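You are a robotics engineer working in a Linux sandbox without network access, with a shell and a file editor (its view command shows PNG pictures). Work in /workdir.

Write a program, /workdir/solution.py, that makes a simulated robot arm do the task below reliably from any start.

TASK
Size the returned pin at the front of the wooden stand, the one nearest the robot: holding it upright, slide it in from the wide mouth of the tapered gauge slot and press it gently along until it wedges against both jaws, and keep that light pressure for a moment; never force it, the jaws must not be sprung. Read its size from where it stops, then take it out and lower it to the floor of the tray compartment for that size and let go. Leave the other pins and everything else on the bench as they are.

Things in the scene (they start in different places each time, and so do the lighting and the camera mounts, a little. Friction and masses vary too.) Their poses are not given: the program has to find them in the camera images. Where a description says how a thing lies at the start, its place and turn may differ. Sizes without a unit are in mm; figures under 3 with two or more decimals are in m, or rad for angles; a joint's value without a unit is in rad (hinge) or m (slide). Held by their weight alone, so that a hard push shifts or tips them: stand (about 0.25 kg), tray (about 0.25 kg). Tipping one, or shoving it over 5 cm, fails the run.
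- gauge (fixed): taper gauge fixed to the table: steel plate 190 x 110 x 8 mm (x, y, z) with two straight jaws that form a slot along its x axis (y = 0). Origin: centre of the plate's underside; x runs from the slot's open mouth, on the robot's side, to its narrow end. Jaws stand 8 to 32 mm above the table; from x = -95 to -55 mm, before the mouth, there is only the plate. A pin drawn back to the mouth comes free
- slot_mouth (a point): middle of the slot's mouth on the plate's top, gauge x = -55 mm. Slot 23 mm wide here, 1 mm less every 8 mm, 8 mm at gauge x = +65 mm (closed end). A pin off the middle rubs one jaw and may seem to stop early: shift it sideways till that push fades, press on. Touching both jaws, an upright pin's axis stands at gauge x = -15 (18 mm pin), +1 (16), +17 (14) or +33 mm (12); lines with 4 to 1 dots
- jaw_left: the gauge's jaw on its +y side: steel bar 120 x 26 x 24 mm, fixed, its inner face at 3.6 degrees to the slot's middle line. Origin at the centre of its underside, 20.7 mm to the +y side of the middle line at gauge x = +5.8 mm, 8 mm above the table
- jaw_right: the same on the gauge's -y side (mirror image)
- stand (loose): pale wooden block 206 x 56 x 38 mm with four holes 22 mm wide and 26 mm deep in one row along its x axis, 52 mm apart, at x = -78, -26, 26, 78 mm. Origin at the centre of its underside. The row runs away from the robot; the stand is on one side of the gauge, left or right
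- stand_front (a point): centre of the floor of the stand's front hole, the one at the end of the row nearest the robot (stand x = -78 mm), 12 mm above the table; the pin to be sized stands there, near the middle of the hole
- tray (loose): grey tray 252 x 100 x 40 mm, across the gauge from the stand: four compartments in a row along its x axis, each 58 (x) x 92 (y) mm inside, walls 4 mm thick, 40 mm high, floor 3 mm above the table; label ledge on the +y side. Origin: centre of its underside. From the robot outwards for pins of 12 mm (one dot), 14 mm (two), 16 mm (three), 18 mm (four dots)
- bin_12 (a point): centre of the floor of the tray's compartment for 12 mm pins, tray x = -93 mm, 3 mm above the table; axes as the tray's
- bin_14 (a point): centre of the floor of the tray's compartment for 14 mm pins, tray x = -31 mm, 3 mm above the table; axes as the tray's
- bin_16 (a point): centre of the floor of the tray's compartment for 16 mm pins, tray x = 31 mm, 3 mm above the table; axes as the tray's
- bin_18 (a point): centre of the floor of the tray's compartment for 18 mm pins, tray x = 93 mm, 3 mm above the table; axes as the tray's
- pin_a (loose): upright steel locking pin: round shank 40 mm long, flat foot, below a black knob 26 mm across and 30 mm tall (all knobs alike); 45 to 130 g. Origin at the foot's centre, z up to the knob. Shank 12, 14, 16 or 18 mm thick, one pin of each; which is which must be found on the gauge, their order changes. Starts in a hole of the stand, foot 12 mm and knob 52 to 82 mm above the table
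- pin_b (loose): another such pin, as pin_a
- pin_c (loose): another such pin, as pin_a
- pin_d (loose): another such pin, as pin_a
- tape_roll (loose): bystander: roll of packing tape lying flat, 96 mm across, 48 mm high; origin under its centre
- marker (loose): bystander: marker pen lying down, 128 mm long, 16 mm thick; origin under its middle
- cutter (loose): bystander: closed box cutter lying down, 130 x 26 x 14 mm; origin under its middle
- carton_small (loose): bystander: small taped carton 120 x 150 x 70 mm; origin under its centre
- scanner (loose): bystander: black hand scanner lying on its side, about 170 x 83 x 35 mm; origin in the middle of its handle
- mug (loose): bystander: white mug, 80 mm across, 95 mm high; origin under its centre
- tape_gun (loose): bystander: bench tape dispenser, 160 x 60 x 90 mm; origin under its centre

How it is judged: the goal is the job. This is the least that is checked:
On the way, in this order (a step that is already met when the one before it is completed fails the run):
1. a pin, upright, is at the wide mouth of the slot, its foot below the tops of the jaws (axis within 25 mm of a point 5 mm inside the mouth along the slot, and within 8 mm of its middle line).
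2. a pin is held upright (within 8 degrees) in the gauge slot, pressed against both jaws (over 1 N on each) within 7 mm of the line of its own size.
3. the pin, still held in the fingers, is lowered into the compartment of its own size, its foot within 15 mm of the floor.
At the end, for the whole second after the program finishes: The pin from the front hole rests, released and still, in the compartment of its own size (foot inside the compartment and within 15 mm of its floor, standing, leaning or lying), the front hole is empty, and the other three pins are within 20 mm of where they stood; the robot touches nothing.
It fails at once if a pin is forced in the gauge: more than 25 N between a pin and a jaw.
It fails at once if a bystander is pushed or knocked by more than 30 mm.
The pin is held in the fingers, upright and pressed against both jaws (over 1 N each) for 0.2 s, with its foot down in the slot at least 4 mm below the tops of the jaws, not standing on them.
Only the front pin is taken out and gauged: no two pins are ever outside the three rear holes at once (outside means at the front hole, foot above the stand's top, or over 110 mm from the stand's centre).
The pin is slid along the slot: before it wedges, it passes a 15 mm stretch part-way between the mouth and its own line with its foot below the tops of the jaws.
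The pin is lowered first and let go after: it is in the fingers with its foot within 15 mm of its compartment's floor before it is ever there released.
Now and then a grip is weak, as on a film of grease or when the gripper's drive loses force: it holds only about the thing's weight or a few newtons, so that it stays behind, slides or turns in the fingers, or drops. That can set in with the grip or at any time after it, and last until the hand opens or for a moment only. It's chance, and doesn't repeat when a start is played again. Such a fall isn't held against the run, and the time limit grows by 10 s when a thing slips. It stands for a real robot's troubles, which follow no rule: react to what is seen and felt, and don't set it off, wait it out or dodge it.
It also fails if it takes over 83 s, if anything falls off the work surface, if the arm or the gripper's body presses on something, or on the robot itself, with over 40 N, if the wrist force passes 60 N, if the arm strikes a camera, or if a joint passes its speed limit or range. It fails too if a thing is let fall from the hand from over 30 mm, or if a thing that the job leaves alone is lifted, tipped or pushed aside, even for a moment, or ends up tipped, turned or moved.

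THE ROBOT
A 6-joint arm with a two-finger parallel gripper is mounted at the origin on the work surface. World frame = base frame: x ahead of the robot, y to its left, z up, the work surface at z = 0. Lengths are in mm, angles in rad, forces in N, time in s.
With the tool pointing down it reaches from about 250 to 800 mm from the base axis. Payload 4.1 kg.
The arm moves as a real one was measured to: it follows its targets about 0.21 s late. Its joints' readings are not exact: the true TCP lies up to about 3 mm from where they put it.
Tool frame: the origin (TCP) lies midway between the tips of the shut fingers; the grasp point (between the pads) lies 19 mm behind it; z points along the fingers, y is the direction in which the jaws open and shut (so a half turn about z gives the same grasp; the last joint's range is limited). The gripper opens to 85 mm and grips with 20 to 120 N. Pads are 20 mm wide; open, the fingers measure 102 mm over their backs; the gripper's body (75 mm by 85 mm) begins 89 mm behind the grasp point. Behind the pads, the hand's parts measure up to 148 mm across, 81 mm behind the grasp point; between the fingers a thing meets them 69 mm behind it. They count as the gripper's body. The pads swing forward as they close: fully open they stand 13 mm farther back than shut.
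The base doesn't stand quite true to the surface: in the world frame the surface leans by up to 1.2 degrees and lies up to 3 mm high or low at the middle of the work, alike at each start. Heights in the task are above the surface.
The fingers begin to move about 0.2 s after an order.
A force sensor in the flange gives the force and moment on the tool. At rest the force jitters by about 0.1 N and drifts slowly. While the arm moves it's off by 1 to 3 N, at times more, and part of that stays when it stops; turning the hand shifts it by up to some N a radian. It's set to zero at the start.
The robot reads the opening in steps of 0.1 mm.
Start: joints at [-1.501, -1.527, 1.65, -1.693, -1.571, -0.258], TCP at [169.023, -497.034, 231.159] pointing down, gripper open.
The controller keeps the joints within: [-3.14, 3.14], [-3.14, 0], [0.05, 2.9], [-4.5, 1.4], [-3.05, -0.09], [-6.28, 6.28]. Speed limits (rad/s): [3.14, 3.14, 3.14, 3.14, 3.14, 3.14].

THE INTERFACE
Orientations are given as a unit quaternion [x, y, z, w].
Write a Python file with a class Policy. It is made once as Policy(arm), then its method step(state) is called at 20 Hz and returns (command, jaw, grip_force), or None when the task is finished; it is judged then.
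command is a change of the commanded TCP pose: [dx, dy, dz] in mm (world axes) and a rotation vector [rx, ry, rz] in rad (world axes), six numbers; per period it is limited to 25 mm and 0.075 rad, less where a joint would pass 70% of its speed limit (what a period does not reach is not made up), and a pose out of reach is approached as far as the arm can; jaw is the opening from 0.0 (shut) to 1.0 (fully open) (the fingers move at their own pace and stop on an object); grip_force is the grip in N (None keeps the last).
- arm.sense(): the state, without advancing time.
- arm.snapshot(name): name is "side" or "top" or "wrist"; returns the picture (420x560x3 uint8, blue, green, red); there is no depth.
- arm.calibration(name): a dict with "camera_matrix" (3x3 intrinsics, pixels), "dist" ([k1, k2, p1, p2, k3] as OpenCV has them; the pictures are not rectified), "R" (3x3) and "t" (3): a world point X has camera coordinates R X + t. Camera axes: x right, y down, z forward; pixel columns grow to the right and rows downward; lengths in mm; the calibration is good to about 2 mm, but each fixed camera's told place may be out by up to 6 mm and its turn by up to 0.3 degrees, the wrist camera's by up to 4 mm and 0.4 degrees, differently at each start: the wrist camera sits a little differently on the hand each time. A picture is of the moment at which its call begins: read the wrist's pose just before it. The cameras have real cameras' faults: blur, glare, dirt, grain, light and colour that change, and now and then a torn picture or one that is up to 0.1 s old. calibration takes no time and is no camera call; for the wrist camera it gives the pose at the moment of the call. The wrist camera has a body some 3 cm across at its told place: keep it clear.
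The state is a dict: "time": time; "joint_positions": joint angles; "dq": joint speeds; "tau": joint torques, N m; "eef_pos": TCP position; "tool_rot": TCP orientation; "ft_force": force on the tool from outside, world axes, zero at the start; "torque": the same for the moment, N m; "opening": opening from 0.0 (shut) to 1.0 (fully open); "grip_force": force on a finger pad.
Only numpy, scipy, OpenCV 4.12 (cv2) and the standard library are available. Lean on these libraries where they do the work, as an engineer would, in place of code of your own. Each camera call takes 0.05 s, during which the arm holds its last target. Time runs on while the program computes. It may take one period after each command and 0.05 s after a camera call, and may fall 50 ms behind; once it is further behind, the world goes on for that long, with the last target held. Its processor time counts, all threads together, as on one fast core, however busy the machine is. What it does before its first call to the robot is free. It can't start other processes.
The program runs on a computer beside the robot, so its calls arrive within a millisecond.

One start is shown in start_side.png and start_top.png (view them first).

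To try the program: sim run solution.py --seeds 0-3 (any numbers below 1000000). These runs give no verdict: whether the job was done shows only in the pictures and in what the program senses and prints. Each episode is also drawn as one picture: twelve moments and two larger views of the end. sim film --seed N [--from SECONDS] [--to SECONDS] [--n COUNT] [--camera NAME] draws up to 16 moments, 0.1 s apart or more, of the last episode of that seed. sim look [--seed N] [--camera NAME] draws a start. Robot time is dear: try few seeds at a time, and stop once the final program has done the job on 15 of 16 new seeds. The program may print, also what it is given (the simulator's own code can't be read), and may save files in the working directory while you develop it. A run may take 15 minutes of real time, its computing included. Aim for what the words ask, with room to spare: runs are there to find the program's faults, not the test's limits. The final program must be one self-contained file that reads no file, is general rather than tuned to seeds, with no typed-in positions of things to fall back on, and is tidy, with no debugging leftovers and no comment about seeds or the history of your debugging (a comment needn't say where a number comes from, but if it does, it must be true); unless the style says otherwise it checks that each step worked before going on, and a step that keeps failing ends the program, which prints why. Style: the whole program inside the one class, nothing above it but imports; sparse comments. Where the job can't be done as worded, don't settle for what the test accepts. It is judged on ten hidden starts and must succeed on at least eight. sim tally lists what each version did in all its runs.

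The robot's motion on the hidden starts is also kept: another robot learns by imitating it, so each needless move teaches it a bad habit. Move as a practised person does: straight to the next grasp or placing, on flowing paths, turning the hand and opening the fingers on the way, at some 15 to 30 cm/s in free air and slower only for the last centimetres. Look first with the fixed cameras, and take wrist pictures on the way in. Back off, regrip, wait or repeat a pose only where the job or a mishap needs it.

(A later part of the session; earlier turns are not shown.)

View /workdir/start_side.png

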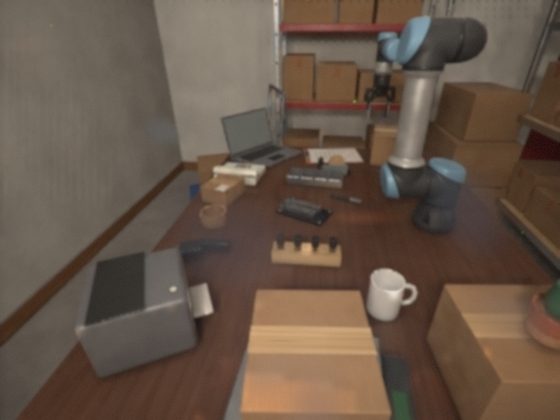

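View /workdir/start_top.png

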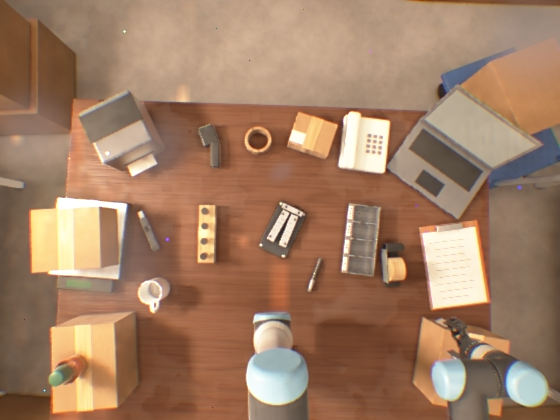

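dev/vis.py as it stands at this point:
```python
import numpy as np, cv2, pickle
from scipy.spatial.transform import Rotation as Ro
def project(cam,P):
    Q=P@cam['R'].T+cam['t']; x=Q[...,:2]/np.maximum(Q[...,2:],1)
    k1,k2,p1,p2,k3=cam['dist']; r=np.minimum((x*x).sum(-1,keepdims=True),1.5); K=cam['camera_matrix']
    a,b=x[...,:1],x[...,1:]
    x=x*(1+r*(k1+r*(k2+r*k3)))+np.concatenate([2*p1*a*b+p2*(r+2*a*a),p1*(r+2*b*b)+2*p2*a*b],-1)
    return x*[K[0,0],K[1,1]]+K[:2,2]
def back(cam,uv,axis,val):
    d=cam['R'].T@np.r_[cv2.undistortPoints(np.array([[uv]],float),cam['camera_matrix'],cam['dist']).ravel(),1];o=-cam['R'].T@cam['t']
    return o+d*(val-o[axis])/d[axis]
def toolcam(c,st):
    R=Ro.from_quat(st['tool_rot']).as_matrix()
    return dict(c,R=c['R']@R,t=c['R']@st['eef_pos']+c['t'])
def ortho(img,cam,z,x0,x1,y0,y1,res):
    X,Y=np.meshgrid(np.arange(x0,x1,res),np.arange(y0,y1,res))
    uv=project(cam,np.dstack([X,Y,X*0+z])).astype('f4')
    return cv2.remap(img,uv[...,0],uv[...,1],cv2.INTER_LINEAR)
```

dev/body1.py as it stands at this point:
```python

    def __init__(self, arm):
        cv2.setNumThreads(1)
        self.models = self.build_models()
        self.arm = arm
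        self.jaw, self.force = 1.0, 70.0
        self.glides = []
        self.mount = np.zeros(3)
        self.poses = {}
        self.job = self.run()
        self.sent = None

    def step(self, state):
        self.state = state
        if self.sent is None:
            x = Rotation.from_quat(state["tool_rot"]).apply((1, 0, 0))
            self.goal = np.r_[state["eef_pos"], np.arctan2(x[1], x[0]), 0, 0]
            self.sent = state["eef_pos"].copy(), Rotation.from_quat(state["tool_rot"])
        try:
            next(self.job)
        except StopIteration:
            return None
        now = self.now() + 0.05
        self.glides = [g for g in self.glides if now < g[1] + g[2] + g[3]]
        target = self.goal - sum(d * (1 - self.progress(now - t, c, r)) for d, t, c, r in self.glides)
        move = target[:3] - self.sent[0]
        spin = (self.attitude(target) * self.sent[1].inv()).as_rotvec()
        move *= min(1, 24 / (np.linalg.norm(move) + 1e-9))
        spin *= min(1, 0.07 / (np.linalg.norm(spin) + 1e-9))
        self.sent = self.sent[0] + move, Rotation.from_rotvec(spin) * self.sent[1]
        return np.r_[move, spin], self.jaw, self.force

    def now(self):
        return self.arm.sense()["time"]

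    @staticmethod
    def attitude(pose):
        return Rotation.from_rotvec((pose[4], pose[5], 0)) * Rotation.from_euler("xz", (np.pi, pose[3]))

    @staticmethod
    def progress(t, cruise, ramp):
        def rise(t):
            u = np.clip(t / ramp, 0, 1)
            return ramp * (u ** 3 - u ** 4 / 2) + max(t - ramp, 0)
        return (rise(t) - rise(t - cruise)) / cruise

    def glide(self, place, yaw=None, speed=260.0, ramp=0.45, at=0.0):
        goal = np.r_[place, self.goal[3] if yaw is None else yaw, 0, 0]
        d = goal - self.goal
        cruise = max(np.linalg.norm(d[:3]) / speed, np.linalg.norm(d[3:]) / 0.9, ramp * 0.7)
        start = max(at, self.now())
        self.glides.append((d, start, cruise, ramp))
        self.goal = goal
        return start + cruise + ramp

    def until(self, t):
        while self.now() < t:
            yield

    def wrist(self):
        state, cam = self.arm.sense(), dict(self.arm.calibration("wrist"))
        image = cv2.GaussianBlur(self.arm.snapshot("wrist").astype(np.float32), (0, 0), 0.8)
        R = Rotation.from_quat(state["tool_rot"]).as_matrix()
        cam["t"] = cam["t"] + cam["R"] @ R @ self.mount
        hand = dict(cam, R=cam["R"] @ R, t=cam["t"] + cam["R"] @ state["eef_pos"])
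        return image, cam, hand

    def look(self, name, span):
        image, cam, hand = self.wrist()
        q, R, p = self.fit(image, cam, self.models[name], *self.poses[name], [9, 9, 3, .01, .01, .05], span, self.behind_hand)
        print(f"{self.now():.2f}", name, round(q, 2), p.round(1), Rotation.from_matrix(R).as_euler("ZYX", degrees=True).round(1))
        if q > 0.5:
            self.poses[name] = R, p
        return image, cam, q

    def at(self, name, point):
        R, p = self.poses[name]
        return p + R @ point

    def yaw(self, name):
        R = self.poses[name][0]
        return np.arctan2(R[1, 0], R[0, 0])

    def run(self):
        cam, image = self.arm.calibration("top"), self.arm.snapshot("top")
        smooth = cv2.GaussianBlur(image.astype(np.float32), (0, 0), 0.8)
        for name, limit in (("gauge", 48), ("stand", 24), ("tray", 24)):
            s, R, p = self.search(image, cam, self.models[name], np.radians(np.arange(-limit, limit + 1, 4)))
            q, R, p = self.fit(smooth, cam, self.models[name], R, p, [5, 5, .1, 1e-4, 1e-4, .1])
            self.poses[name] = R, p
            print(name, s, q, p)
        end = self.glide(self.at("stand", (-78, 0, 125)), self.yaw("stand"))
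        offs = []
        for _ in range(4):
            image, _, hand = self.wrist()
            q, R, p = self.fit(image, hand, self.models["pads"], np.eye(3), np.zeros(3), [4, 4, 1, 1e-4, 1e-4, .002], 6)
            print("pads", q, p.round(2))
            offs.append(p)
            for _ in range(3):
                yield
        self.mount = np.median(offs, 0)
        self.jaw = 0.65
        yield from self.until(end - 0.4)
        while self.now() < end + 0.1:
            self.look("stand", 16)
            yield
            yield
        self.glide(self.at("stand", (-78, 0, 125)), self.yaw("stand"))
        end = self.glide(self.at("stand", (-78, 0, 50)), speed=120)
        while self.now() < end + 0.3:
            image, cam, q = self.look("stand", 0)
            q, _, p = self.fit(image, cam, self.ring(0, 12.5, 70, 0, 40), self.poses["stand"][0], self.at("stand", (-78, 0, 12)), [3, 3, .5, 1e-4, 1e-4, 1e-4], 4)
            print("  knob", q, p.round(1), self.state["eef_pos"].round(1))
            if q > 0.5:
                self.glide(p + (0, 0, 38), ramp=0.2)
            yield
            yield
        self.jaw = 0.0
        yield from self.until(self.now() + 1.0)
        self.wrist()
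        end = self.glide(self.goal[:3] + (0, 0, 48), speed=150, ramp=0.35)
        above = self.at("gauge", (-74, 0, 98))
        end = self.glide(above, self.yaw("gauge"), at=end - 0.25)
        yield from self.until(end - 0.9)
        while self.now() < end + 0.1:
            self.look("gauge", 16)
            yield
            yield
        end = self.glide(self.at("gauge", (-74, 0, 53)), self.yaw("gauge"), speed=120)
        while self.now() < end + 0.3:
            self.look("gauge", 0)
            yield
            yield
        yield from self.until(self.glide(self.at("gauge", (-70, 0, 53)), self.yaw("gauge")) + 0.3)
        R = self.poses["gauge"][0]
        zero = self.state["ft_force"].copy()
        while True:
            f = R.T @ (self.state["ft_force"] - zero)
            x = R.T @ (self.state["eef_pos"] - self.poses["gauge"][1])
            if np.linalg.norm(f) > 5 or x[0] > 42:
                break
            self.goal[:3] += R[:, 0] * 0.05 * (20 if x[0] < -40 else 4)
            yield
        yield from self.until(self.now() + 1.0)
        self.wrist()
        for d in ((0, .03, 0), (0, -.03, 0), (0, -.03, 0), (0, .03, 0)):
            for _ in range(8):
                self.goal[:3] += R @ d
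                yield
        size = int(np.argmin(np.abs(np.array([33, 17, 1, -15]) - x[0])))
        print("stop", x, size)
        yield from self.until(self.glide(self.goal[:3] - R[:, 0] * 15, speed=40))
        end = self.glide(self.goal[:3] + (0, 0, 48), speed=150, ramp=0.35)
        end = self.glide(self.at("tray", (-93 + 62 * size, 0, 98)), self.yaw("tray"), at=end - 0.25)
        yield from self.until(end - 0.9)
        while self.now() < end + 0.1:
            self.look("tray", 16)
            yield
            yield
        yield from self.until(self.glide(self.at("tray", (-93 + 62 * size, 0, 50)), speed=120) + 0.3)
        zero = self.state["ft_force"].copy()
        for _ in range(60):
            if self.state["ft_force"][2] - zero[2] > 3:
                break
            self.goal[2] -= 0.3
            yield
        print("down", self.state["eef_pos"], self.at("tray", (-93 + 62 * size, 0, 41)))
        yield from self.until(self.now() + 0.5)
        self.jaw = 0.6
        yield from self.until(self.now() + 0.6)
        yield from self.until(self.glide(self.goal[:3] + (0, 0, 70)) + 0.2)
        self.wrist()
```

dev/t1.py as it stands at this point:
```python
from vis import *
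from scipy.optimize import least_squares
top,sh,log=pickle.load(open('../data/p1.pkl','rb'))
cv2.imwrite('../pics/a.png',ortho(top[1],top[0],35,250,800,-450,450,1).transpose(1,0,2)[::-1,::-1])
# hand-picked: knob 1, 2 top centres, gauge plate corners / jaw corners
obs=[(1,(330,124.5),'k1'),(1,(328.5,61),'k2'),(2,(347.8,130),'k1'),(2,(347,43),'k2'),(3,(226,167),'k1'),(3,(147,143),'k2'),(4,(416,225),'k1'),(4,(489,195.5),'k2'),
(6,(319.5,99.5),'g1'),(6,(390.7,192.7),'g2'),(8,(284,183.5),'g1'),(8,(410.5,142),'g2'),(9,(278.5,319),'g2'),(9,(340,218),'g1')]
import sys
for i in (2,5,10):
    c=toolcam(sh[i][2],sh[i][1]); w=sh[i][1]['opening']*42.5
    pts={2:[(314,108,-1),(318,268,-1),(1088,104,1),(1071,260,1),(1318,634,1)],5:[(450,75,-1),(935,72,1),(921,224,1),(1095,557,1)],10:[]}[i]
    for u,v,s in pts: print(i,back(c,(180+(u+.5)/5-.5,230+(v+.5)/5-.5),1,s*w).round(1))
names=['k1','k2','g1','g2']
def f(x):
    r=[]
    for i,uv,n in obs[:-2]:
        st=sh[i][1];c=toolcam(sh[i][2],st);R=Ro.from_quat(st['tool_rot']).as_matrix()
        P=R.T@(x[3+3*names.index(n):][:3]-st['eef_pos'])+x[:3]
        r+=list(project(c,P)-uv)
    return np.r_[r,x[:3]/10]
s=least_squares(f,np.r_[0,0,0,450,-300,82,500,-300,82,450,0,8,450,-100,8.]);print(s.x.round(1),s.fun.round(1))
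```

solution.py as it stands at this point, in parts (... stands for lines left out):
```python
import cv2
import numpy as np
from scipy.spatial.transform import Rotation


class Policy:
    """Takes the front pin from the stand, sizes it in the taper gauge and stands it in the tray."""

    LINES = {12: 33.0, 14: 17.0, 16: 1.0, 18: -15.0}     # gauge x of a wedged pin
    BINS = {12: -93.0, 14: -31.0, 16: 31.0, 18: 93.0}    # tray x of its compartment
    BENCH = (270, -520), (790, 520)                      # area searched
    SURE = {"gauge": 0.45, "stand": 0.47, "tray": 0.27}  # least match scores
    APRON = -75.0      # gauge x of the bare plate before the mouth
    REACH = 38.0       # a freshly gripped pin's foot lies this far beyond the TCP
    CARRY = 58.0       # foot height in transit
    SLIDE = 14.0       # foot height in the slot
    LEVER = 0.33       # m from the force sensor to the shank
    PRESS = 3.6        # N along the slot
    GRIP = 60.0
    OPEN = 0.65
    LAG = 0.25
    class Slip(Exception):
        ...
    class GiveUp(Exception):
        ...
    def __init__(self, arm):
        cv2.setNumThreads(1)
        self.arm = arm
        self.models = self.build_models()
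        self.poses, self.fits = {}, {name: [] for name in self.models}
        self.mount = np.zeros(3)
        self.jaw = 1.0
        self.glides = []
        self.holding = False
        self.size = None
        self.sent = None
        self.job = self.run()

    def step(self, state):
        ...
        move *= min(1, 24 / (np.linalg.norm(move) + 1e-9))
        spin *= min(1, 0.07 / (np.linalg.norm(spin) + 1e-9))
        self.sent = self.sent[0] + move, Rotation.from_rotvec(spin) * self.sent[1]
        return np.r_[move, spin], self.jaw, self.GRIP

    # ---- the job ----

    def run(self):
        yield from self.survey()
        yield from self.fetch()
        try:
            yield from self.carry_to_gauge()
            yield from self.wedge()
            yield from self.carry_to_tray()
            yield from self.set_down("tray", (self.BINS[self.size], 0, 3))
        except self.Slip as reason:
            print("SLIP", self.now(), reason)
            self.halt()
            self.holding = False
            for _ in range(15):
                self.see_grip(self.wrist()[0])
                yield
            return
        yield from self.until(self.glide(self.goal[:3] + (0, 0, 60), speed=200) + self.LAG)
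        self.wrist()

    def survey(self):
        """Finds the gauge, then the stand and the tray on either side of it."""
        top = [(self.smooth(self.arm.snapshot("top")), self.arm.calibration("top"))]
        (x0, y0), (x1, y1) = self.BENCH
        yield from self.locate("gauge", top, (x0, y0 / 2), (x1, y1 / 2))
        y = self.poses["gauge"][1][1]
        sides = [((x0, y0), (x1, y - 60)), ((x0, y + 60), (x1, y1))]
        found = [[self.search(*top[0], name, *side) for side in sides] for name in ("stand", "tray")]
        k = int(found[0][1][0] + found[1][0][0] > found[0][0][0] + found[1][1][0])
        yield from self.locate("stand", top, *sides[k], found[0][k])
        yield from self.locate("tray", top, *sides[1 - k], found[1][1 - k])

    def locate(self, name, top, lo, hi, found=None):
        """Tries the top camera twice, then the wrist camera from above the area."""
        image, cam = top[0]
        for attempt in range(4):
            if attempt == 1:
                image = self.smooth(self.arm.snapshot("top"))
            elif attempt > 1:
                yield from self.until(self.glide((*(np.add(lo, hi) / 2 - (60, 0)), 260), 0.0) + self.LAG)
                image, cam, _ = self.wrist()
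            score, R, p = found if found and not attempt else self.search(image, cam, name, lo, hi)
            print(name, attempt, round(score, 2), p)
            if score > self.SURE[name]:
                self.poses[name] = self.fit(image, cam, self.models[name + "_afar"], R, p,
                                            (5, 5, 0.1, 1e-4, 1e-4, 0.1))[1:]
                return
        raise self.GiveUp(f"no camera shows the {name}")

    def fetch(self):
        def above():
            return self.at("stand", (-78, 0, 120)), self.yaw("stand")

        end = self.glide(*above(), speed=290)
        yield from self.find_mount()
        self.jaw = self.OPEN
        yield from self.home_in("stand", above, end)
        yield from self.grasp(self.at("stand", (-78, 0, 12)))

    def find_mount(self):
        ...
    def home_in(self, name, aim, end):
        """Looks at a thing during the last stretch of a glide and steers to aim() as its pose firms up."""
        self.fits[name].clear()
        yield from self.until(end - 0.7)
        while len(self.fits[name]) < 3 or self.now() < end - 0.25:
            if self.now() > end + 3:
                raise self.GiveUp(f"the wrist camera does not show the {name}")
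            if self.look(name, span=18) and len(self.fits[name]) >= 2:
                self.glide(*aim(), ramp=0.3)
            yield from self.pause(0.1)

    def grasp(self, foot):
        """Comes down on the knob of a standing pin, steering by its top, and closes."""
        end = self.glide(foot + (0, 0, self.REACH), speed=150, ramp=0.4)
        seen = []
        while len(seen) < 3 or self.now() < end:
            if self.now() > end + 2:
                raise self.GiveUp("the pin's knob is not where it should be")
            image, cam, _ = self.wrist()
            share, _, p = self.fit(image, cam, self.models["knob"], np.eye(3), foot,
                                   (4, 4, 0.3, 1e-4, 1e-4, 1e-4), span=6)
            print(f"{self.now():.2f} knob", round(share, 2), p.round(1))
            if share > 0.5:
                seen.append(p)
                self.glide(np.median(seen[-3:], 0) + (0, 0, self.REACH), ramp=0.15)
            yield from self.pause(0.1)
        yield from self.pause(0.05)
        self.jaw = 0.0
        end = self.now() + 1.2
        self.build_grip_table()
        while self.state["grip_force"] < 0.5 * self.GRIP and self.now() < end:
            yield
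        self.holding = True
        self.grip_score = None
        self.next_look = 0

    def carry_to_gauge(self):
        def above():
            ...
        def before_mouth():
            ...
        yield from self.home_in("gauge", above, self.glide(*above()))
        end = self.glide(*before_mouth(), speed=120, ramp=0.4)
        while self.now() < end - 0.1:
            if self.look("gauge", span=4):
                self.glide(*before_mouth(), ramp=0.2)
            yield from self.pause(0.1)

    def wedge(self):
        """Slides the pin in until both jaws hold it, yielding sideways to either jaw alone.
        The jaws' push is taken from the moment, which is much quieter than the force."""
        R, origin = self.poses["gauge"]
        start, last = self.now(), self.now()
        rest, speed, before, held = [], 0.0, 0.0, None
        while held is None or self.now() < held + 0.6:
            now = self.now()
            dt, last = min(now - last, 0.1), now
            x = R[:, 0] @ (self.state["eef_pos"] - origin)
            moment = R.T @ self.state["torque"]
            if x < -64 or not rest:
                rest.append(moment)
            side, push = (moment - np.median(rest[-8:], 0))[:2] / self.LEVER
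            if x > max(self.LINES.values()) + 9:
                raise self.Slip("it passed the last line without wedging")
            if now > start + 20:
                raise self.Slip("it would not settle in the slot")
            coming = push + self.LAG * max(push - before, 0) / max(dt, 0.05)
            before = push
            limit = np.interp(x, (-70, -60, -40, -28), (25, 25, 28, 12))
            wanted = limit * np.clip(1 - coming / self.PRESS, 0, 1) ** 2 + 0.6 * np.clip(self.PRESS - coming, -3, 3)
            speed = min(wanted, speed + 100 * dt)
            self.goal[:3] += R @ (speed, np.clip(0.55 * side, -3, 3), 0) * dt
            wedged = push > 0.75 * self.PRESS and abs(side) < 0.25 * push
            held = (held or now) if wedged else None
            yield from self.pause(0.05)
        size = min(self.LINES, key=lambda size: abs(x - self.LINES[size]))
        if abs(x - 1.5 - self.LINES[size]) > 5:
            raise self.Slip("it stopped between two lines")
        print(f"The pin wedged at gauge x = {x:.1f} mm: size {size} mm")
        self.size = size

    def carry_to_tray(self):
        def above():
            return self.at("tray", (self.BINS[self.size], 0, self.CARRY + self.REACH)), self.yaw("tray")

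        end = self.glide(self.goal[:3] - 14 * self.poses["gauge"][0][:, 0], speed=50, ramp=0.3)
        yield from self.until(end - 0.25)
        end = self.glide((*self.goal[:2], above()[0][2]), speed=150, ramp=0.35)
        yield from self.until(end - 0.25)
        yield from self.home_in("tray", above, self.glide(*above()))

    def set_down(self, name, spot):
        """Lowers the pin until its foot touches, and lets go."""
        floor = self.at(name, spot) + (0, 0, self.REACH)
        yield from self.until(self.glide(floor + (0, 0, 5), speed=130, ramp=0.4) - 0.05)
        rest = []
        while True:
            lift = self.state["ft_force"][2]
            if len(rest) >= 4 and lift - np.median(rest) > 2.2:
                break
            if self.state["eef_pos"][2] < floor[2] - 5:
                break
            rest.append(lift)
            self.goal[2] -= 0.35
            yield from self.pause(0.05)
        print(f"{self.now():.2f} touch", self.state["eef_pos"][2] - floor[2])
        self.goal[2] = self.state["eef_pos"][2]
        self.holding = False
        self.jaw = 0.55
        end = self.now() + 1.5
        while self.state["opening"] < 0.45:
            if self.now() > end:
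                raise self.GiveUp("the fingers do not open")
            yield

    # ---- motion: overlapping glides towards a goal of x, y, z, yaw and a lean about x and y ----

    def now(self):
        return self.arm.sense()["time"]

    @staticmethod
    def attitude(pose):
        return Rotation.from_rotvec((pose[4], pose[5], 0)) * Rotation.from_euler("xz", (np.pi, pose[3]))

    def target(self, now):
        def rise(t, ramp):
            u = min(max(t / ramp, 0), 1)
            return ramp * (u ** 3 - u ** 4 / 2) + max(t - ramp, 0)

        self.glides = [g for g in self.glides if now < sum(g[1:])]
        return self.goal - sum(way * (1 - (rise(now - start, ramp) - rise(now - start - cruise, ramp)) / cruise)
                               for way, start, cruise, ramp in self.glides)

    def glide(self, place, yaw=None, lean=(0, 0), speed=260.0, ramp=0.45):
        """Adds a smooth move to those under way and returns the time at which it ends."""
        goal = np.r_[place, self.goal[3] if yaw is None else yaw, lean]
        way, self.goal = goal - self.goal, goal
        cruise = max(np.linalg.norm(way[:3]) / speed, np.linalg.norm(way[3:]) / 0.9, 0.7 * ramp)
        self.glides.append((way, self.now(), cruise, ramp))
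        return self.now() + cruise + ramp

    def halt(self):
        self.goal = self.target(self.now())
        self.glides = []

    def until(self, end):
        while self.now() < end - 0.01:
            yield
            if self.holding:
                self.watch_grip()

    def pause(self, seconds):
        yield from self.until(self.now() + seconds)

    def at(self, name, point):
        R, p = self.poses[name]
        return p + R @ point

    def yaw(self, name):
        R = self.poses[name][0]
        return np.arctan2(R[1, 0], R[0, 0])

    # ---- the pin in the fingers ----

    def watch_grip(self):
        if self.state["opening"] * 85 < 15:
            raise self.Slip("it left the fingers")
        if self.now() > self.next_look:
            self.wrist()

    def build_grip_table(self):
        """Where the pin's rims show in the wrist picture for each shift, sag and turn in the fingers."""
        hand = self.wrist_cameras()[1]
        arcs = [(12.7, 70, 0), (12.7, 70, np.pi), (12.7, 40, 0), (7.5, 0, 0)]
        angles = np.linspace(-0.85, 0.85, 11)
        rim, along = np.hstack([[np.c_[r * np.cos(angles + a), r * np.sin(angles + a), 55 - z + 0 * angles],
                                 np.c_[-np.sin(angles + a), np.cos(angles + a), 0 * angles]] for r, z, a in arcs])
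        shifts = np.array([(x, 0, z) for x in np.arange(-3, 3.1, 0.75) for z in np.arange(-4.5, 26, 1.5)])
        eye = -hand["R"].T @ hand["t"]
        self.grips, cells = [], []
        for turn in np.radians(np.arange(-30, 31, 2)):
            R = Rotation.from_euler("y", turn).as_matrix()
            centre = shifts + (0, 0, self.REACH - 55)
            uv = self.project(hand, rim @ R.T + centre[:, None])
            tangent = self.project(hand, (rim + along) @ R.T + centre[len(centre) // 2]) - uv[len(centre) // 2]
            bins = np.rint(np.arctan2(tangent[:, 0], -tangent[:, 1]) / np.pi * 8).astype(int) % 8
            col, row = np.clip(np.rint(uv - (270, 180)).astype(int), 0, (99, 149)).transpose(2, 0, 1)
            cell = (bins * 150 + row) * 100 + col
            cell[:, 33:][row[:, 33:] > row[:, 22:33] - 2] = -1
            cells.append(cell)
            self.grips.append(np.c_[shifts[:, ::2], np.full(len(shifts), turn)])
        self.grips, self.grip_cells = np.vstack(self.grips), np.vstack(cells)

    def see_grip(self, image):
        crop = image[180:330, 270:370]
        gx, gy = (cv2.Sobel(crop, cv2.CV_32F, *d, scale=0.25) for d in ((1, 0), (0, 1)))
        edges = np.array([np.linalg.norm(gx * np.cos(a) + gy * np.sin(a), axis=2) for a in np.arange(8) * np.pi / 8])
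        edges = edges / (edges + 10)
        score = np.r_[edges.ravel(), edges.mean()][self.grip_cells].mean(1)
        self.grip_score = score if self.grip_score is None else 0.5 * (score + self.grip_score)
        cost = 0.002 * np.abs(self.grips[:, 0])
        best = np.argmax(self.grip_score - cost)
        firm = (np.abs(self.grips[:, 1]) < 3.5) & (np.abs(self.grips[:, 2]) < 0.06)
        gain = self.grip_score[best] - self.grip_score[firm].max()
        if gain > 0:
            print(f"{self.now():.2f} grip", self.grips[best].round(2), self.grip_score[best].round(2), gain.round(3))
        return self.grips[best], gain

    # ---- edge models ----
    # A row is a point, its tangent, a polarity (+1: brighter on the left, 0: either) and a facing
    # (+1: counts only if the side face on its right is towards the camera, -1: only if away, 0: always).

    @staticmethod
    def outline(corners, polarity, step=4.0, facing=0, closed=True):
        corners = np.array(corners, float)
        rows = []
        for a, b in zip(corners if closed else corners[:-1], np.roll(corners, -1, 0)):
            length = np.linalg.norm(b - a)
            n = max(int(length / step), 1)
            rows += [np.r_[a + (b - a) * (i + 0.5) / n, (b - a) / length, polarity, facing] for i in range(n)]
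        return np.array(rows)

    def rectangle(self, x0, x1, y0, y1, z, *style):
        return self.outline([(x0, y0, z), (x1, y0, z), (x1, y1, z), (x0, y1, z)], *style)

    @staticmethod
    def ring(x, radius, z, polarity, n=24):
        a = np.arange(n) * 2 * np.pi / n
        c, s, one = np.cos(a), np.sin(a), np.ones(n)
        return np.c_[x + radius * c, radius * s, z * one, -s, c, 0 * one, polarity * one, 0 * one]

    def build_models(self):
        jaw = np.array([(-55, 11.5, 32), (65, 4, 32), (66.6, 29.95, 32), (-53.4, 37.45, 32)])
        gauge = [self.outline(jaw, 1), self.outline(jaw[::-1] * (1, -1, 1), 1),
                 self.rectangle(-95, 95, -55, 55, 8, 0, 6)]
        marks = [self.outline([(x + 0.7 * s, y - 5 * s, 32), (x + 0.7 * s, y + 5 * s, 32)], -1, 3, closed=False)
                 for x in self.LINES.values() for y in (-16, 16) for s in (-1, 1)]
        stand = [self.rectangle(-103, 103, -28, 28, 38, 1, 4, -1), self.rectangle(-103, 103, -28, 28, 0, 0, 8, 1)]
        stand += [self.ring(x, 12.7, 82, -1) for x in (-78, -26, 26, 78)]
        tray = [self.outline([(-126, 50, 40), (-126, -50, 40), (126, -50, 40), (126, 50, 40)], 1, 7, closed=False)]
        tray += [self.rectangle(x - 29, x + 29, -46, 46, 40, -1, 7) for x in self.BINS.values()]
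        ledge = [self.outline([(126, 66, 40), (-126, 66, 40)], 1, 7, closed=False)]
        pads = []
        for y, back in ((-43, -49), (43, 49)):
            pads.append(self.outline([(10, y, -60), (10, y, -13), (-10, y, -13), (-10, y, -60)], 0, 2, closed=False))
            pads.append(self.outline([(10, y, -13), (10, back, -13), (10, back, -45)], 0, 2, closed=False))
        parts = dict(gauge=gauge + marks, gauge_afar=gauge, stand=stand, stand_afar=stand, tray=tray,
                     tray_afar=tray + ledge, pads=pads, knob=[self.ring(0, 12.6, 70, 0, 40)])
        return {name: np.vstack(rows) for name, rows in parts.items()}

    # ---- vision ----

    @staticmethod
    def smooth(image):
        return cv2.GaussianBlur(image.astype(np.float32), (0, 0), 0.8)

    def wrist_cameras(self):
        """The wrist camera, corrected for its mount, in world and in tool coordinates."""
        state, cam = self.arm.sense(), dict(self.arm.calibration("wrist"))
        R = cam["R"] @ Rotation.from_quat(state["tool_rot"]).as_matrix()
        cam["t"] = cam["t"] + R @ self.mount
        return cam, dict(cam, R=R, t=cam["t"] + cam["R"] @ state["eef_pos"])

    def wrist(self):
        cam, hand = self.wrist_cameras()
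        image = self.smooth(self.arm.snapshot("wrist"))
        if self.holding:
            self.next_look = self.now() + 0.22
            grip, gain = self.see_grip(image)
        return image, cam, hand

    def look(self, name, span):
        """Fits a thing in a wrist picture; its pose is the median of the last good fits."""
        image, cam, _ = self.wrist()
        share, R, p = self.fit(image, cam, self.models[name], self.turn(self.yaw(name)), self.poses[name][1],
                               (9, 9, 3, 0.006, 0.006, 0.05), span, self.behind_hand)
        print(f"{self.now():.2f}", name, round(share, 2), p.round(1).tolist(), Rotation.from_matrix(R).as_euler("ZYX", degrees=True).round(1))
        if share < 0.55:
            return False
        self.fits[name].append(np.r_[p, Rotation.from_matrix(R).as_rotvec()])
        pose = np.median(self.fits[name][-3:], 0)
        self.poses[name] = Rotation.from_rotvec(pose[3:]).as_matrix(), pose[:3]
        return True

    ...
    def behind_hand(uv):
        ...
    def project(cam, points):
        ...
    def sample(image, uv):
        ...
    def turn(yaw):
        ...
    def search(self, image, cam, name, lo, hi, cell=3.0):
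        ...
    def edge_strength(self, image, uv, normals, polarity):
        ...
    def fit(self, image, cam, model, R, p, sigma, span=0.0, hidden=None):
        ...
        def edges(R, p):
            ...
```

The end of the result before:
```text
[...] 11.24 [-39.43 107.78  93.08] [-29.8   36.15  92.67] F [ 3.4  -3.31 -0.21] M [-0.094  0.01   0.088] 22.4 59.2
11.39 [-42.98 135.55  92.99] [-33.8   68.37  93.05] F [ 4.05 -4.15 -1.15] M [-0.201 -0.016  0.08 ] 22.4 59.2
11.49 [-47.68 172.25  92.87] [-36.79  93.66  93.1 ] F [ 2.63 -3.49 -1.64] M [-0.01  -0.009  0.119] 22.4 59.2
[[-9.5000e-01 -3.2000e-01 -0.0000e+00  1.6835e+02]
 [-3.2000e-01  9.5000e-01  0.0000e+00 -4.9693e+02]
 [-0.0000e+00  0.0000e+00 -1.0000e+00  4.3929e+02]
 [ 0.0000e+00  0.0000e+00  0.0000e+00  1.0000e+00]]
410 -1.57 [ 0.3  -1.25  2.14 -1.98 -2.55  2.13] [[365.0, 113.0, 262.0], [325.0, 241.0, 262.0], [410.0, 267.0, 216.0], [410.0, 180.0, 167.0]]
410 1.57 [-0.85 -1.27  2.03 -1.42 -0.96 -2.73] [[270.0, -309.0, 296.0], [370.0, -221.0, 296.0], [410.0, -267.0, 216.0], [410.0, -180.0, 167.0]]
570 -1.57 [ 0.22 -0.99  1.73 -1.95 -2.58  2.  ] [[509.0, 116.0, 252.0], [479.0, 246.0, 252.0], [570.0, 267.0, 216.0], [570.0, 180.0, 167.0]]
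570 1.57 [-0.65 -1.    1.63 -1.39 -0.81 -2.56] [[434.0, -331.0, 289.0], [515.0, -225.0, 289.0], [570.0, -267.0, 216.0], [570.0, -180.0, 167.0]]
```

```bash
cd /workdir; python3 - <<'E'
s=open('solution.py').read()
def between(a,b,new):
    global s
    i=s.index(a);j=s.index(b,i);s=s[:i]+new+s[j:]
def rep(a,b):
    global s
    assert a in s,a
    s=s.replace(a,b)
rep("from scipy.spatial","from scipy.optimize import minimize\nfrom scipy.spatial")
rep("        self.holding = False\n        self.size = None\n","        self.holding = self.watching = False\n        self.calm = None\n        self.size = None\n")
between("    def run(self):","    def survey(self):",'''    def run(self):
        yield from self.survey()
        yield from self.fetch()
        for attempt in range(6):
            try:
                if attempt:
                    yield from self.recover()
                if self.size is None:
                    yield from self.carry_to_gauge()
                    yield from self.wedge()
                if self.holding:
                    yield from self.carry_to_tray()
                    yield from self.set_down(self.at("tray", (self.BINS[self.size], 0, 3)))
                yield from self.leave()
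                return
            except self.Slip as reason:
                print(f"Trouble at {self.now():.1f} s: {reason}")
                self.halt()
        raise self.GiveUp("the pin keeps slipping")

''')
rep('''        top = [(self.smooth(self.arm.snapshot("top")), self.arm.calibration("top"))]
''','''        top = self.bench = self.overhead()
''')
rep("self.search(*top[0],","self.search(*top,")
rep("image, cam = top[0]","image, cam = top")
rep('''image = self.smooth(self.arm.snapshot("top"))''','''image, cam = self.overhead()''')
rep('''        yield from self.find_mount()
''','''        yield from self.find_mount()
        self.build_grip_table()
''')
rep('''yield from self.grasp(self.at("stand", (-78, 0, 12)))''','''self.last_seen = self.at("stand", (-78, 0, 12))
        yield from self.grasp(self.last_seen)''')
rep("and len(self.fits[name]) >= 2:","and len(self.fits[name]) >= 3:")
between("    def grasp(self, foot):","    def wedge(self):",'''    def grasp(self, foot, yaw=None):
        """Comes down on the knob of a standing pin, steering by its top, and closes."""
        end = self.glide(foot + (0, 0, self.REACH), yaw, speed=150, ramp=0.4)
        seen = []
        while len(seen) < 3 or self.now() < end:
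            if self.now() > end + 1.5:
                return
            image, cam, _ = self.wrist()
            share, _, p = self.fit(image, cam, self.models["knob"], np.eye(3), foot,
                                   (4, 4, 0.3, 1e-4, 1e-4, 1e-4), span=8)
            print(f"{self.now():.2f} knob", round(share, 2), p.round(1))
            if share > 0.55:
                seen.append(p)
                if len(seen) >= 3:
                    self.glide(np.median(seen[-3:], 0) + (0, 0, self.REACH), ramp=0.15)
                    end = max(end, self.now() + 0.3 * (len(seen) == 3))
            yield from self.pause(0.1)
        yield from self.pause(0.05)
        yield from self.close()
        self.hold(0, 0)
        self.watching = True

    def close(self):
        self.jaw = 0.0
        end = self.now() + 1.0
        while self.state["grip_force"] < 0.5 * self.GRIP and self.now() < end:
            yield
        self.holding = True
        self.gripped_at = self.state["eef_pos"].copy()
        self.grip_score, self.doubts, self.next_look = None, 0, 0

    def release(self, opening):
        self.holding = self.watching = False
        self.jaw = opening
        end = self.now() + 1.5
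        while self.state["opening"] < 0.42:
            if self.now() > end:
                raise self.GiveUp("the fingers do not open")
            yield

    def lift(self):
        """Frees the pin from the slot if it is in it, and starts it up to carrying height."""
        if not self.holding:
            raise self.Slip("the pin's knob is not where it should be")
        x, _, z = self.local("gauge", self.foot())
        if self.in_slot():
            back = self.at("gauge", (x - 14, self.local("gauge", self.foot())[1], max(z, 11)))
            yield from self.until(self.glide(*self.hand_for(back), speed=50, ramp=0.3) - 0.25)
        foot = self.foot(self.goal)
        foot[2] = max(self.at("gauge", (0, 0, self.CARRY))[2], foot[2])
        yield from self.until(self.glide(*self.hand_for(foot), speed=150, ramp=0.35) - 0.2)

    def carry_to_gauge(self):
        def over_apron(height):
            return self.hand_for(self.at("gauge", (self.APRON, 0, height)), self.yaw("gauge"))

        if self.holding and self.fits["gauge"] and self.over_plate():
            yield from self.until(self.glide(*self.hand_for(self.foot() + (0, 0, 4)), ramp=0.2) - 0.15)
            yield from self.until(self.glide(*over_apron(self.SLIDE), speed=50) + 0.1)
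            return
        yield from self.lift()
        yield from self.home_in("gauge", lambda: over_apron(self.CARRY), self.glide(*over_apron(self.CARRY)))
        end = self.glide(*over_apron(self.SLIDE), speed=120, ramp=0.4)
        while self.now() < end - 0.1:
            if self.look("gauge", span=8):
                self.glide(*over_apron(self.SLIDE), ramp=0.2)
            yield from self.pause(0.1)

''')
rep("            x = R[:, 0] @ (self.state[\"eef_pos\"] - origin)\n","            x = self.local(\"gauge\", self.foot())[0]\n")
rep("R, origin = self.poses[\"gauge\"]","R = self.poses[\"gauge\"][0]")
between("    def carry_to_tray(self):","    # ---- motion",'''    def carry_to_tray(self):
        def above():
            return self.hand_for(self.at("tray", (self.BINS[self.size], 0, self.CARRY)), self.yaw("tray"))

        yield from self.lift()
        yield from self.home_in("tray", above, self.glide(*above()))

    def set_down(self, floor, margin=5.0):
        """Lowers the pin, upright, until its foot touches, and lets go."""
        floor = np.array(floor)
        height = min(margin, max(self.foot(self.goal)[2] - floor[2], 0))
        yield from self.until(self.glide(*self.hand_for(floor + (0, 0, height)), speed=130, ramp=0.4) - 0.05)
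        self.watching = False
        rest = []
        while self.foot()[2] > floor[2] - 6:
            lift = self.state["ft_force"][2]
            if len(rest) >= 4 and lift - np.median(rest) > 2.2:
                break
            rest.append(lift)
            self.goal[2] -= 0.35
            yield from self.pause(0.05)
        print(f"{self.now():.2f} touch", self.foot()[2] - floor[2])
        self.goal[2] = self.state["eef_pos"][2]
        self.last_seen = np.r_[self.foot()[:2], floor[2]]
        yield from self.release(0.55)

    def leave(self):
        """Rises clear and makes sure that the pin stays in its compartment."""
        end = self.glide(self.goal[:3] + (0, 0, 60), speed=200)
        standing = []
        while self.now() < end + self.LAG:
            yield from self.pause(0.25)
            image, cam, _ = self.wrist()
            standing.append(self.fit(image, cam, self.models["knob"], np.eye(3), self.last_seen,
                                     (4, 4, 1, 1e-4, 1e-4, 1e-4), span=8)[0])
        print("standing", np.round(standing, 2))
        if max(standing[-2:]) < 0.5:
            knob, axis = yield from self.find_pin()
            x, y, z = self.local("tray", knob - 55 * axis)
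            if abs(x - self.BINS[self.size]) > 29 or abs(y) > 46 or z > 18:
                raise self.Slip("the pin is not in its compartment")
        print(f"The {self.size} mm pin is in its compartment")

    # ---- after a weak grip ----

    def recover(self):
        """Ends with the pin held upright again."""
        self.watching = False
        yield from self.pause(0.2)
        if self.holding:
            self.grip_score = None
            for _ in range(3):
                (_, sag, turn), _ = self.see_grip(self.wrist()[0])
                yield from self.pause(0.05)
            print("sag", sag, "turn", turn)
            self.hold(sag, turn)
            hole = self.at("stand", (-78, 0, 12))
            if np.linalg.norm((self.foot() - hole)[:2]) < 6 and self.foot()[2] < hole[2] + 30:
                yield from self.regrip(np.r_[self.gripped_at[:2], hole[2]])
            elif self.over_plate():
                yield from self.regrip(self.at("gauge", (*self.local("gauge", self.foot())[:2], 8)))
            elif self.size is None or abs(turn) > 0.15:
                yield from self.lift()
                yield from self.stand_on_apron(self.yaw("gauge"))
            else:
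                yield from self.finish_gently()
        else:
            yield from self.pick_up(*(yield from self.find_pin()))

    def finish_gently(self):
        floor = self.at("tray", (self.BINS[self.size], 0, 3))
        if np.linalg.norm((self.foot() - floor)[:2]) > 8:
            yield from self.carry_to_tray()
        yield from self.set_down(floor, margin=9)

    def regrip(self, floor):
        yield from self.until(self.glide(*self.hand_for(np.r_[floor[:2], self.foot()[2]]), speed=40))
        yield from self.set_down(floor, margin=9)
        yield from self.pause(0.2)
        yield from self.grasp(self.last_seen)

    def stand_on_apron(self, yaw):
        def above():
            return self.hand_for(self.at("gauge", (self.APRON, 0, self.CARRY)), yaw)

        yield from self.settle(self.glide(*above()))
        if not self.fits["gauge"]:
            yield from self.home_in("gauge", above, self.now())
            yield from self.settle(self.glide(*above()))
        yield from self.set_down(self.at("gauge", (self.APRON, 0, 8)), margin=10)
        yield from self.pause(0.2)
        yield from self.settle(self.glide(self.last_seen + (0, 0, self.REACH + 45)))
        yield from self.until(self.glide(self.goal[:3], self.yaw("gauge")) - 0.3)
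        yield from self.grasp(self.last_seen)

    def pick_up(self, knob, axis):
        """A pin that stands is simply gripped; one that lies or leans is first stood on the apron."""
        tilt = np.arccos(axis[2])
        if tilt < 0.13:
            foot = knob - (0, 0, 55)
            yaw = self.yaw(min(self.poses, key=lambda name: np.linalg.norm(self.poses[name][1] - foot)))
            self.last_seen = foot
            yield from self.until(self.glide(foot + (0, 0, self.REACH + 55), yaw) - 0.2)
            yield from self.grasp(foot)
            return
        if not self.fits["gauge"]:
            def above():
                return self.at("gauge", (self.APRON, 0, 130)), self.yaw("gauge")
            yield from self.home_in("gauge", above, self.glide(*above()))
        heading = np.arctan2(axis[1], axis[0])
        slant = 0.38 if tilt > 0.9 else 0.0
        yaw = heading
        if not slant:
            yaw = (heading + np.pi / 2) % np.pi - np.pi / 2
        lean = slant * np.array([-np.sin(heading), np.cos(heading)])
        attitude = self.attitude(np.r_[0, 0, 0, yaw, lean])
        along = attitude.apply((0, 0, 1))
        tips = knob + along * (6 if slant else 12)
        self.jaw = 0.5
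        yield from self.until(self.glide(self.goal[:3], yaw, lean) - 1.0)
        yield from self.settle(self.glide(tips - 85 * along, yaw, lean))
        yield from self.until(self.glide(tips - 25 * along, yaw, lean, speed=130) - 0.2)
        rest = self.state["ft_force"].copy()
        end = self.glide(tips, yaw, lean, speed=20, ramp=0.2)
        while self.now() < end + 0.1:
            if np.linalg.norm(self.state["ft_force"] - rest) > 7:
                self.halt()
                break
            yield
        yield from self.close()
        inverse = attitude.inv()
        self.foot_in_hand = inverse.apply(knob - 55 * axis - self.state["eef_pos"]) * (1, 0, 1)
        down = inverse.apply(-axis)
        self.turn_in_hand = np.arctan2(down[0], down[2])
        yield from self.until(self.glide(self.goal[:3] + (0, 0, 125), yaw, lean, speed=150) - 0.3)
        if slant:
            yaw = np.pi / 2 * np.sign(self.poses["stand"][1][1] - self.poses["tray"][1][1])
        yield from self.until(self.glide(*self.hand_for(self.at("gauge", (self.APRON, 0, 95)), yaw)) - 0.4)
        yield from self.stand_on_apron(yaw)

    def find_pin(self):
        """Looks where the pin was last known, then where the top camera shows a change."""
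        yield from self.release(self.OPEN)
        yield from self.until(self.glide((*self.goal[:2], max(self.goal[2], 130)), speed=180) - 0.3)
        best = (0, None, None)
        if self.last_seen[2] < 40:
            best = yield from self.inspect(self.last_seen)
        for _ in range(2):
            if best[0] < 0.6:
                for place in (yield from self.changes()):
                    best = max(best, (yield from self.inspect(place)), key=lambda found: found[0])
                    if best[0] >= 0.6:
                        break
            if best[0] >= 0.45:
                self.last_seen = best[1] * (1, 1, 0)
                return best[1:]
        raise self.GiveUp("the dropped pin is nowhere to be seen")

    def changes(self):
        """Swings the arm aside; returns the places that differ most from the first top picture."""
        bearing = np.arctan2(self.last_seen[1], self.last_seen[0])
        side = -1 if bearing > 0 else 1
        aside = bearing + 0.95 * side
        yield from self.settle(self.glide((430 * np.cos(aside), 430 * np.sin(aside), 220), aside / 2, speed=290))
        image, cam = self.overhead()
        before, after = (np.log(picture + 20) for picture in (self.bench[0], image))
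        change = (after - before) - cv2.GaussianBlur(after - before, (0, 0), 9)
        change = cv2.GaussianBlur(np.abs(cv2.GaussianBlur(change, (0, 0), 1)).sum(2), (0, 0), 3)
        axis = np.arange(-260, 261, 4.0)
        grid = np.dstack([*np.meshgrid(axis, axis), np.full((len(axis),) * 2, 20.0)]) + self.last_seen * (1, 1, 0)
        change = self.sample(change, self.project(cam, grid))
        change *= np.exp(-0.5 * (np.linalg.norm(grid - self.last_seen, axis=2) / 200) ** 2)
        change[(aside - np.arctan2(grid[..., 1], grid[..., 0])) * side < 0.42] = 0
        change[np.linalg.norm(grid - self.at("stand", (-78, 0, 20)), axis=2) < 36] *= 0.3
        places = []
        for _ in range(3):
            places.append(grid[np.unravel_index(change.argmax(), change.shape)])
            print("change", places[-1], change.max())
            change[np.linalg.norm(grid - places[-1], axis=2) < 60] = 0
        return places

    def inspect(self, place):
        """Two wrist views of a place; returns the best pin in them as score, knob centre, axis."""
        views = []
        for y in sorted((-30, 30), key=lambda y: abs(place[1] + y - self.goal[1])):
            yield from self.settle(self.glide((place[0] - 55, place[1] + y, 130), 0.0))
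            cam = self.wrist_cameras()[0]
            image = self.smooth(np.median([self.arm.snapshot("wrist") for _ in range(3)], 0))
            views.append((cam, self.edge_maps(image)))
        found = self.match_pin(views, place)
        print("inspect", place, found)
        return found

''')
between("    def halt(self):","    def pause(self",'''    def halt(self):
        self.goal = np.r_[0.5 * (self.sent[0] + self.state["eef_pos"]), self.target(self.now())[3:]]
        self.glides = []

    def settle(self, end):
        """Waits for the arm to arrive, and makes up what the joint speed limit took off the way."""
        for _ in range(3):
            yield from self.until(end + 0.45)
            attitude = Rotation.from_quat(self.state["tool_rot"])
            if (np.linalg.norm(self.state["eef_pos"] - self.sent[0]) < 3
                    and (attitude * self.sent[1].inv()).magnitude() < 0.02):
                return
            self.sent = self.state["eef_pos"].copy(), attitude
            end = self.now() + 0.3

    def until(self, end):
        while self.now() < end - 0.01:
            yield
            if self.holding:
                self.watch_grip()

''')
between("    def yaw(self, name):","    # ---- edge models",'''    def local(self, name, point):
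        R, p = self.poses[name]
        return R.T @ (point - p)

    def yaw(self, name):
        R = self.poses[name][0]
        return np.arctan2(R[1, 0], R[0, 0])

    # ---- the pin in the fingers ----

    def hold(self, sag, turn):
        self.turn_in_hand = turn
        self.foot_in_hand = np.array([55 * np.sin(turn), 0, self.REACH + sag - 55 * (1 - np.cos(turn))])

    def foot(self, pose=None):
        if pose is None:
            return self.state["eef_pos"] + Rotation.from_quat(self.state["tool_rot"]).apply(self.foot_in_hand)
        return pose[:3] + self.attitude(pose).apply(self.foot_in_hand)

    def hand_for(self, foot, yaw=None):
        """Place, yaw and lean of the hand that put the pin upright with its foot there."""
        yaw = self.goal[3] if yaw is None else yaw
        lean = self.turn_in_hand * np.array([-np.sin(yaw), np.cos(yaw)])
        return foot - self.foot(np.r_[0, 0, 0, yaw, lean]), yaw, lean

    def over_plate(self):
        x, y, z = self.local("gauge", self.foot())
        return -88 < x < 60 and abs(y) < 8 and z < 30

    def in_slot(self):
        return self.over_plate() and self.local("gauge", self.foot())[0] > -50

    def watch_grip(self):
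        if self.state["opening"] * 85 < 15:
            self.holding = self.watching = False
            raise self.Slip("the pin left the fingers")
        self.last_seen = self.foot()
        if self.watching and self.now() > self.next_look:
            self.wrist()

    def check_grip(self, image):
        self.next_look = self.now() + 0.17
        if np.linalg.norm(self.state["eef_pos"] - self.gripped_at) < 12:
            return
        _, gain = self.see_grip(image)
        self.doubts = self.doubts + 1 if gain > 0.05 else 0
        if self.doubts == 1:
            self.next_look = 0
        if self.doubts >= 2:
            raise self.Slip("the pin moved in the fingers")

    def build_grip_table(self):
        """Where the pin's rims show in the wrist picture for each shift, sag and turn in the fingers."""
        hand = self.wrist_cameras()[1]
        arcs = [(12.0, 70, 0), (12.3, 70, np.pi), (11.3, 40, 0)] + [(r, 0, 0) for r in (4.3, 5.4, 6.5, 7.6)]
        fan = np.linspace(-0.8, 0.8, 9)
        rim, along = np.hstack([[np.c_[r * np.cos(fan + a), r * np.sin(fan + a), 55 - z + 0 * fan],
                                 np.c_[-np.sin(fan + a), np.cos(fan + a), 0 * fan]] for r, z, a in arcs])
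        shifts = np.array([(x, 0, z) for x in (-1, 0, 1) for z in np.arange(-9, 27, 1.5)])
        centre = shifts + (0, 0, self.REACH - 55)
        grips, cells = [], []
        for turn in np.radians(np.arange(-30, 31, 1.5)):
            R = Rotation.from_euler("y", turn).as_matrix()
            uv = self.project(hand, rim @ R.T + centre[:, None])
            tangent = self.project(hand, (rim + along) @ R.T + centre[0]) - uv[0]
            col, row = np.clip(np.rint(uv - (270, 180)).astype(int), 0, (99, 149)).transpose(2, 0, 1)
            cell = ((self.direction(tangent) * 150 + row) * 100 + col).reshape(len(shifts), len(arcs), -1)
            middle = row.reshape(cell.shape)[..., len(fan) // 2]
            cell[:, 3:][middle[:, 3:] > middle[:, 2:3] - 3] = -1
            cell[:, 2][middle[:, 2] > middle[:, 0] - 3] = -1
            cells.append(cell)
            grips.append(np.c_[shifts[:, ::2], np.full(len(shifts), turn)])
        self.grips, self.grip_cells = np.vstack(grips), np.vstack(cells)

    def see_grip(self, image):
        """The likeliest shift, sag and turn, and by how much it beats every sound grip."""
        edges = self.edge_maps(image[180:330, 270:370])
        arcs = np.r_[edges.ravel(), 0.45][self.grip_cells].mean(2)
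        score = (arcs[:, :3].sum(1) + 0.7 * arcs[:, 3:].max(1)) / 3.7 - 0.01 * np.abs(self.grips[:, 0])
        self.grip_score = score if self.grip_score is None else 0.6 * score + 0.4 * self.grip_score
        best = self.grip_score.argmax()
        sound = (self.grips[:, 1] < 3.5) & (np.abs(self.grips[:, 2]) < 0.06)
        gain = self.grip_score[best] - self.grip_score[sound].max()
        if gain > 0.01:
            print(f"{self.now():.2f} grip", self.grips[best].round(2), self.grip_score[best].round(2), gain.round(3))
        return self.grips[best], gain

    # ---- a loose pin in any attitude ----

    @staticmethod
    def edge_maps(image):
        """Edge strength, 0 to 1, across each of eight directions."""
        gx, gy = (cv2.Sobel(image, cv2.CV_32F, *d, scale=0.25) for d in ((1, 0), (0, 1)))
        edges = np.array([np.linalg.norm(gx * np.cos(a) + gy * np.sin(a), axis=2) for a in np.arange(8) * np.pi / 8])
        return (edges / (edges + 10)).astype(np.float32)

    @staticmethod
    def direction(tangent):
        return np.rint(np.arctan2(tangent[:, 0], -tangent[:, 1]) / np.pi * 8).astype(int) % 8

    def pin_contour(self, cam, knob, axis, radius):
        """Pixels, edge directions and lengths of the visible outline of a pin."""
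        view = -cam["R"].T @ cam["t"] - knob
        across = np.cross(axis, view)
        across /= np.linalg.norm(across) + 1e-9
        towards = np.cross(across, axis)
        slope = (view @ axis) / (view @ towards + 1e-9)
        a = (np.arange(8) + 0.5) * np.pi / 8
        half = np.outer(np.cos(a), across) + np.outer(np.sin(a), towards)
        sweep = (np.outer(-np.sin(a), across) + np.outer(np.cos(a), towards)) * np.pi / 8
        parts = [(15 * axis + 12.3 * half, 12.3 * sweep), (-15 * axis + 12.3 * half, 12.3 * sweep),
                 (15 * np.sign(slope) * axis - 12.3 * half, 12.3 * sweep)]
        bare = 40 - np.clip(slope * np.sqrt(13 ** 2 - radius ** 2), 0, 40)
        parts.append((-55 * axis + radius * half, radius * sweep * (bare > 0)))
        steps = (np.arange(5) + 0.5) / 5
        for side in (-1, 1):
            parts.append((side * 12.7 * across + np.outer(30 * steps - 15, axis), np.tile(6 * axis, (5, 1))))
            parts.append((side * radius * across + np.outer(bare * steps - 55, axis), np.tile(bare / 5 * axis, (5, 1))))
        points, tangents = (np.vstack(rows) for rows in zip(*parts))
        uv, ahead = self.project(cam, np.array([points, points + tangents]) + knob)
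        return uv, self.direction(ahead - uv), np.linalg.norm(ahead - uv, axis=1)

    def match_pin(self, views, place):
        def axis_of(tilt, heading):
            return np.array([np.sin(tilt) * np.cos(heading), np.sin(tilt) * np.sin(heading), np.cos(tilt)])

        def score(x):
            met = length = 0
            for cam, edges in fine:
                uv, bins, lengths = self.pin_contour(cam, x[:3], axis_of(*x[3:5] / 30), np.clip(x[5], 5.8, 9))
                met += map_coordinates(edges, (bins, uv[:, 1], uv[:, 0]), order=1) @ lengths
                length += lengths.sum()
            return met / length

        def contrast(edges):
            return edges - 0.6 * edges.min(0) - 0.4 * cv2.blur(edges.mean(0), (15, 15))

        fine = [(cam, contrast(edges)) for cam, edges in views]
        coarse = [(cam, np.array([np.pad(cv2.GaussianBlur(cv2.dilate(e, None), (0, 0), 1.2), 150) for e in edges]))
                  for cam, edges in fine]
        span = np.arange(-56, 57, 2.0)
        grid = np.dstack([*np.meshgrid(span, span), np.zeros((len(span),) * 2)]) + place * (1, 1, 0)
        rear = np.array([self.at("stand", (x, 0, 0)) for x in (-26, 26, 78)])
        free = np.linalg.norm(grid[:, :, None, :2] - rear[:, :2], axis=3).min(2) > 24
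        table = self.poses["gauge"][1][2]
        guesses = []
        for tilt, count in ((0, 1), (0.3, 10), (0.6, 16), (0.9, 20), (1.2, 24), (1.44, 32), (1.75, 24)):
            lowest = max(55 * np.cos(tilt) + 7 * np.sin(tilt), 14)
            for z in table + lowest + np.arange(0, 36, 8):
                centre = np.r_[place[:2], z]
                spots = [self.project(cam, grid + (0, 0, z)) - self.project(cam, centre) for cam, _ in coarse]
                for heading in np.arange(count) * 2 * np.pi / count:
                    met = length = 0
                    for (cam, edges), spot in zip(coarse, spots):
                        uv, bins, lengths = self.pin_contour(cam, centre, axis_of(tilt, heading), 7.5)
                        corners = np.clip(np.rint(uv).astype(int) + 150 - 90, 0, (678, 538))
                        sums = sum(w * edges[b, v:v + 181:2, u:u + 181:2]
                                   for (u, v), b, w in zip(corners, bins, lengths.astype(np.float32)))
                        met = met + self.sample(sums, (spot + 90) / 2)
                        length += lengths.sum()
                    k = np.unravel_index((met * free).argmax(), free.shape)
                    guesses.append((met[k] / length, np.r_[grid[k][:2], z, 30 * tilt, 30 * heading, 7.5]))
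        guesses.sort(key=lambda guess: -guess[0])
        results = [minimize(lambda x: -score(x), x, method="Nelder-Mead",
                            options=dict(initial_simplex=x + 2.0 * np.eye(7, 6), maxfev=260))
                   for _, x in guesses[:8]]
        best = min(results, key=lambda result: result.fun)
        return -best.fun, best.x[:3], axis_of(*best.x[3:5] / 30)

''')
rep("from scipy.optimize","from scipy.ndimage import map_coordinates\nfrom scipy.optimize")
rep('''        if self.holding:
            self.next_look = self.now() + 0.22
            grip, gain = self.see_grip(image)
''','''        if self.watching:
            self.check_grip(image)
''')
rep("    def wrist_cameras(self):",'''    def overhead(self):
        return self.smooth(np.median([self.arm.snapshot("top") for _ in range(3)], 0)), self.arm.calibration("top")

    def wrist_cameras(self):''')
rep("        self.calm = None\n","")
rep('''        print(f"{self.now():.2f}", name, round(share, 2), p.round(1).tolist(), Rotation.from_matrix(R).as_euler("ZYX", degrees=True).round(1))\n''','')
rep('''            print(f"{self.now():.2f} knob", round(share, 2), p.round(1))\n''','')
open('solution.py','w').write(s)
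E
cat > dev/t6.py <<'E'
from vis import *
import sys,glob,time; sys.path.insert(0,'..')
from solution import Policy
class A:
    def sense(s): return s.st
    def calibration(s,n): return s.c
for f in sys.argv[1:]:
    sh,log,m=pickle.load(open(f,'rb'));a=A();P=Policy(a);P.mount=m
    w=[s for s in sh if s[0]=='wrist' and s[1]['grip_force']>30]
    a.st,a.c=w[0][1:3];t=time.time();P.build_grip_table();print(f,time.time()-t);P.grip_score=None;r=[]
    for s in w:
        if np.linalg.norm(s[1]['eef_pos']-w[0][1]['eef_pos'])<12: continue
        a.st=s[1];t=time.time();r.append(P.see_grip(P.smooth(s[3]))[0]);t=time.time()-t
    print(np.median(r,0),np.std(r,0),t)
E
cd dev; python3 t6.py ../data/[ab]_*
```

```text
../data/a_177456.pkl 0.014463424682617188
[ 1.         -3.         -0.02617994] [0.33678116 0.87983071 0.01492812] 0.00418853759765625
../data/a_179332.pkl 0.014037132263183594
[ 0.  -1.5  0. ] [0.412471   0.6187065  0.01657329] 0.00400233268737793
../data/b_176384.pkl 0.013426065444946289
[ 1.         -1.5        -0.02617994] [0.46229733 0.69344599 0.0153699 ] 0.003185749053955078
../data/b_177062.pkl 0.013600826263427734
[0.         0.         0.05235988] [0.43631775 0.89889061 0.02140471] 0.0032548904418945312
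../data/b_180555.pkl 0.013982772827148438
[ 1.  -1.5  0. ] [0.49215296 1.2833779  0.01016346] 0.0033788681030273438
../data/b_180590.pkl 0.01442861557006836
[0.         0.         0.02617994] [0.2696566  0.4044849  0.01744271] 0.0035381317138671875
```

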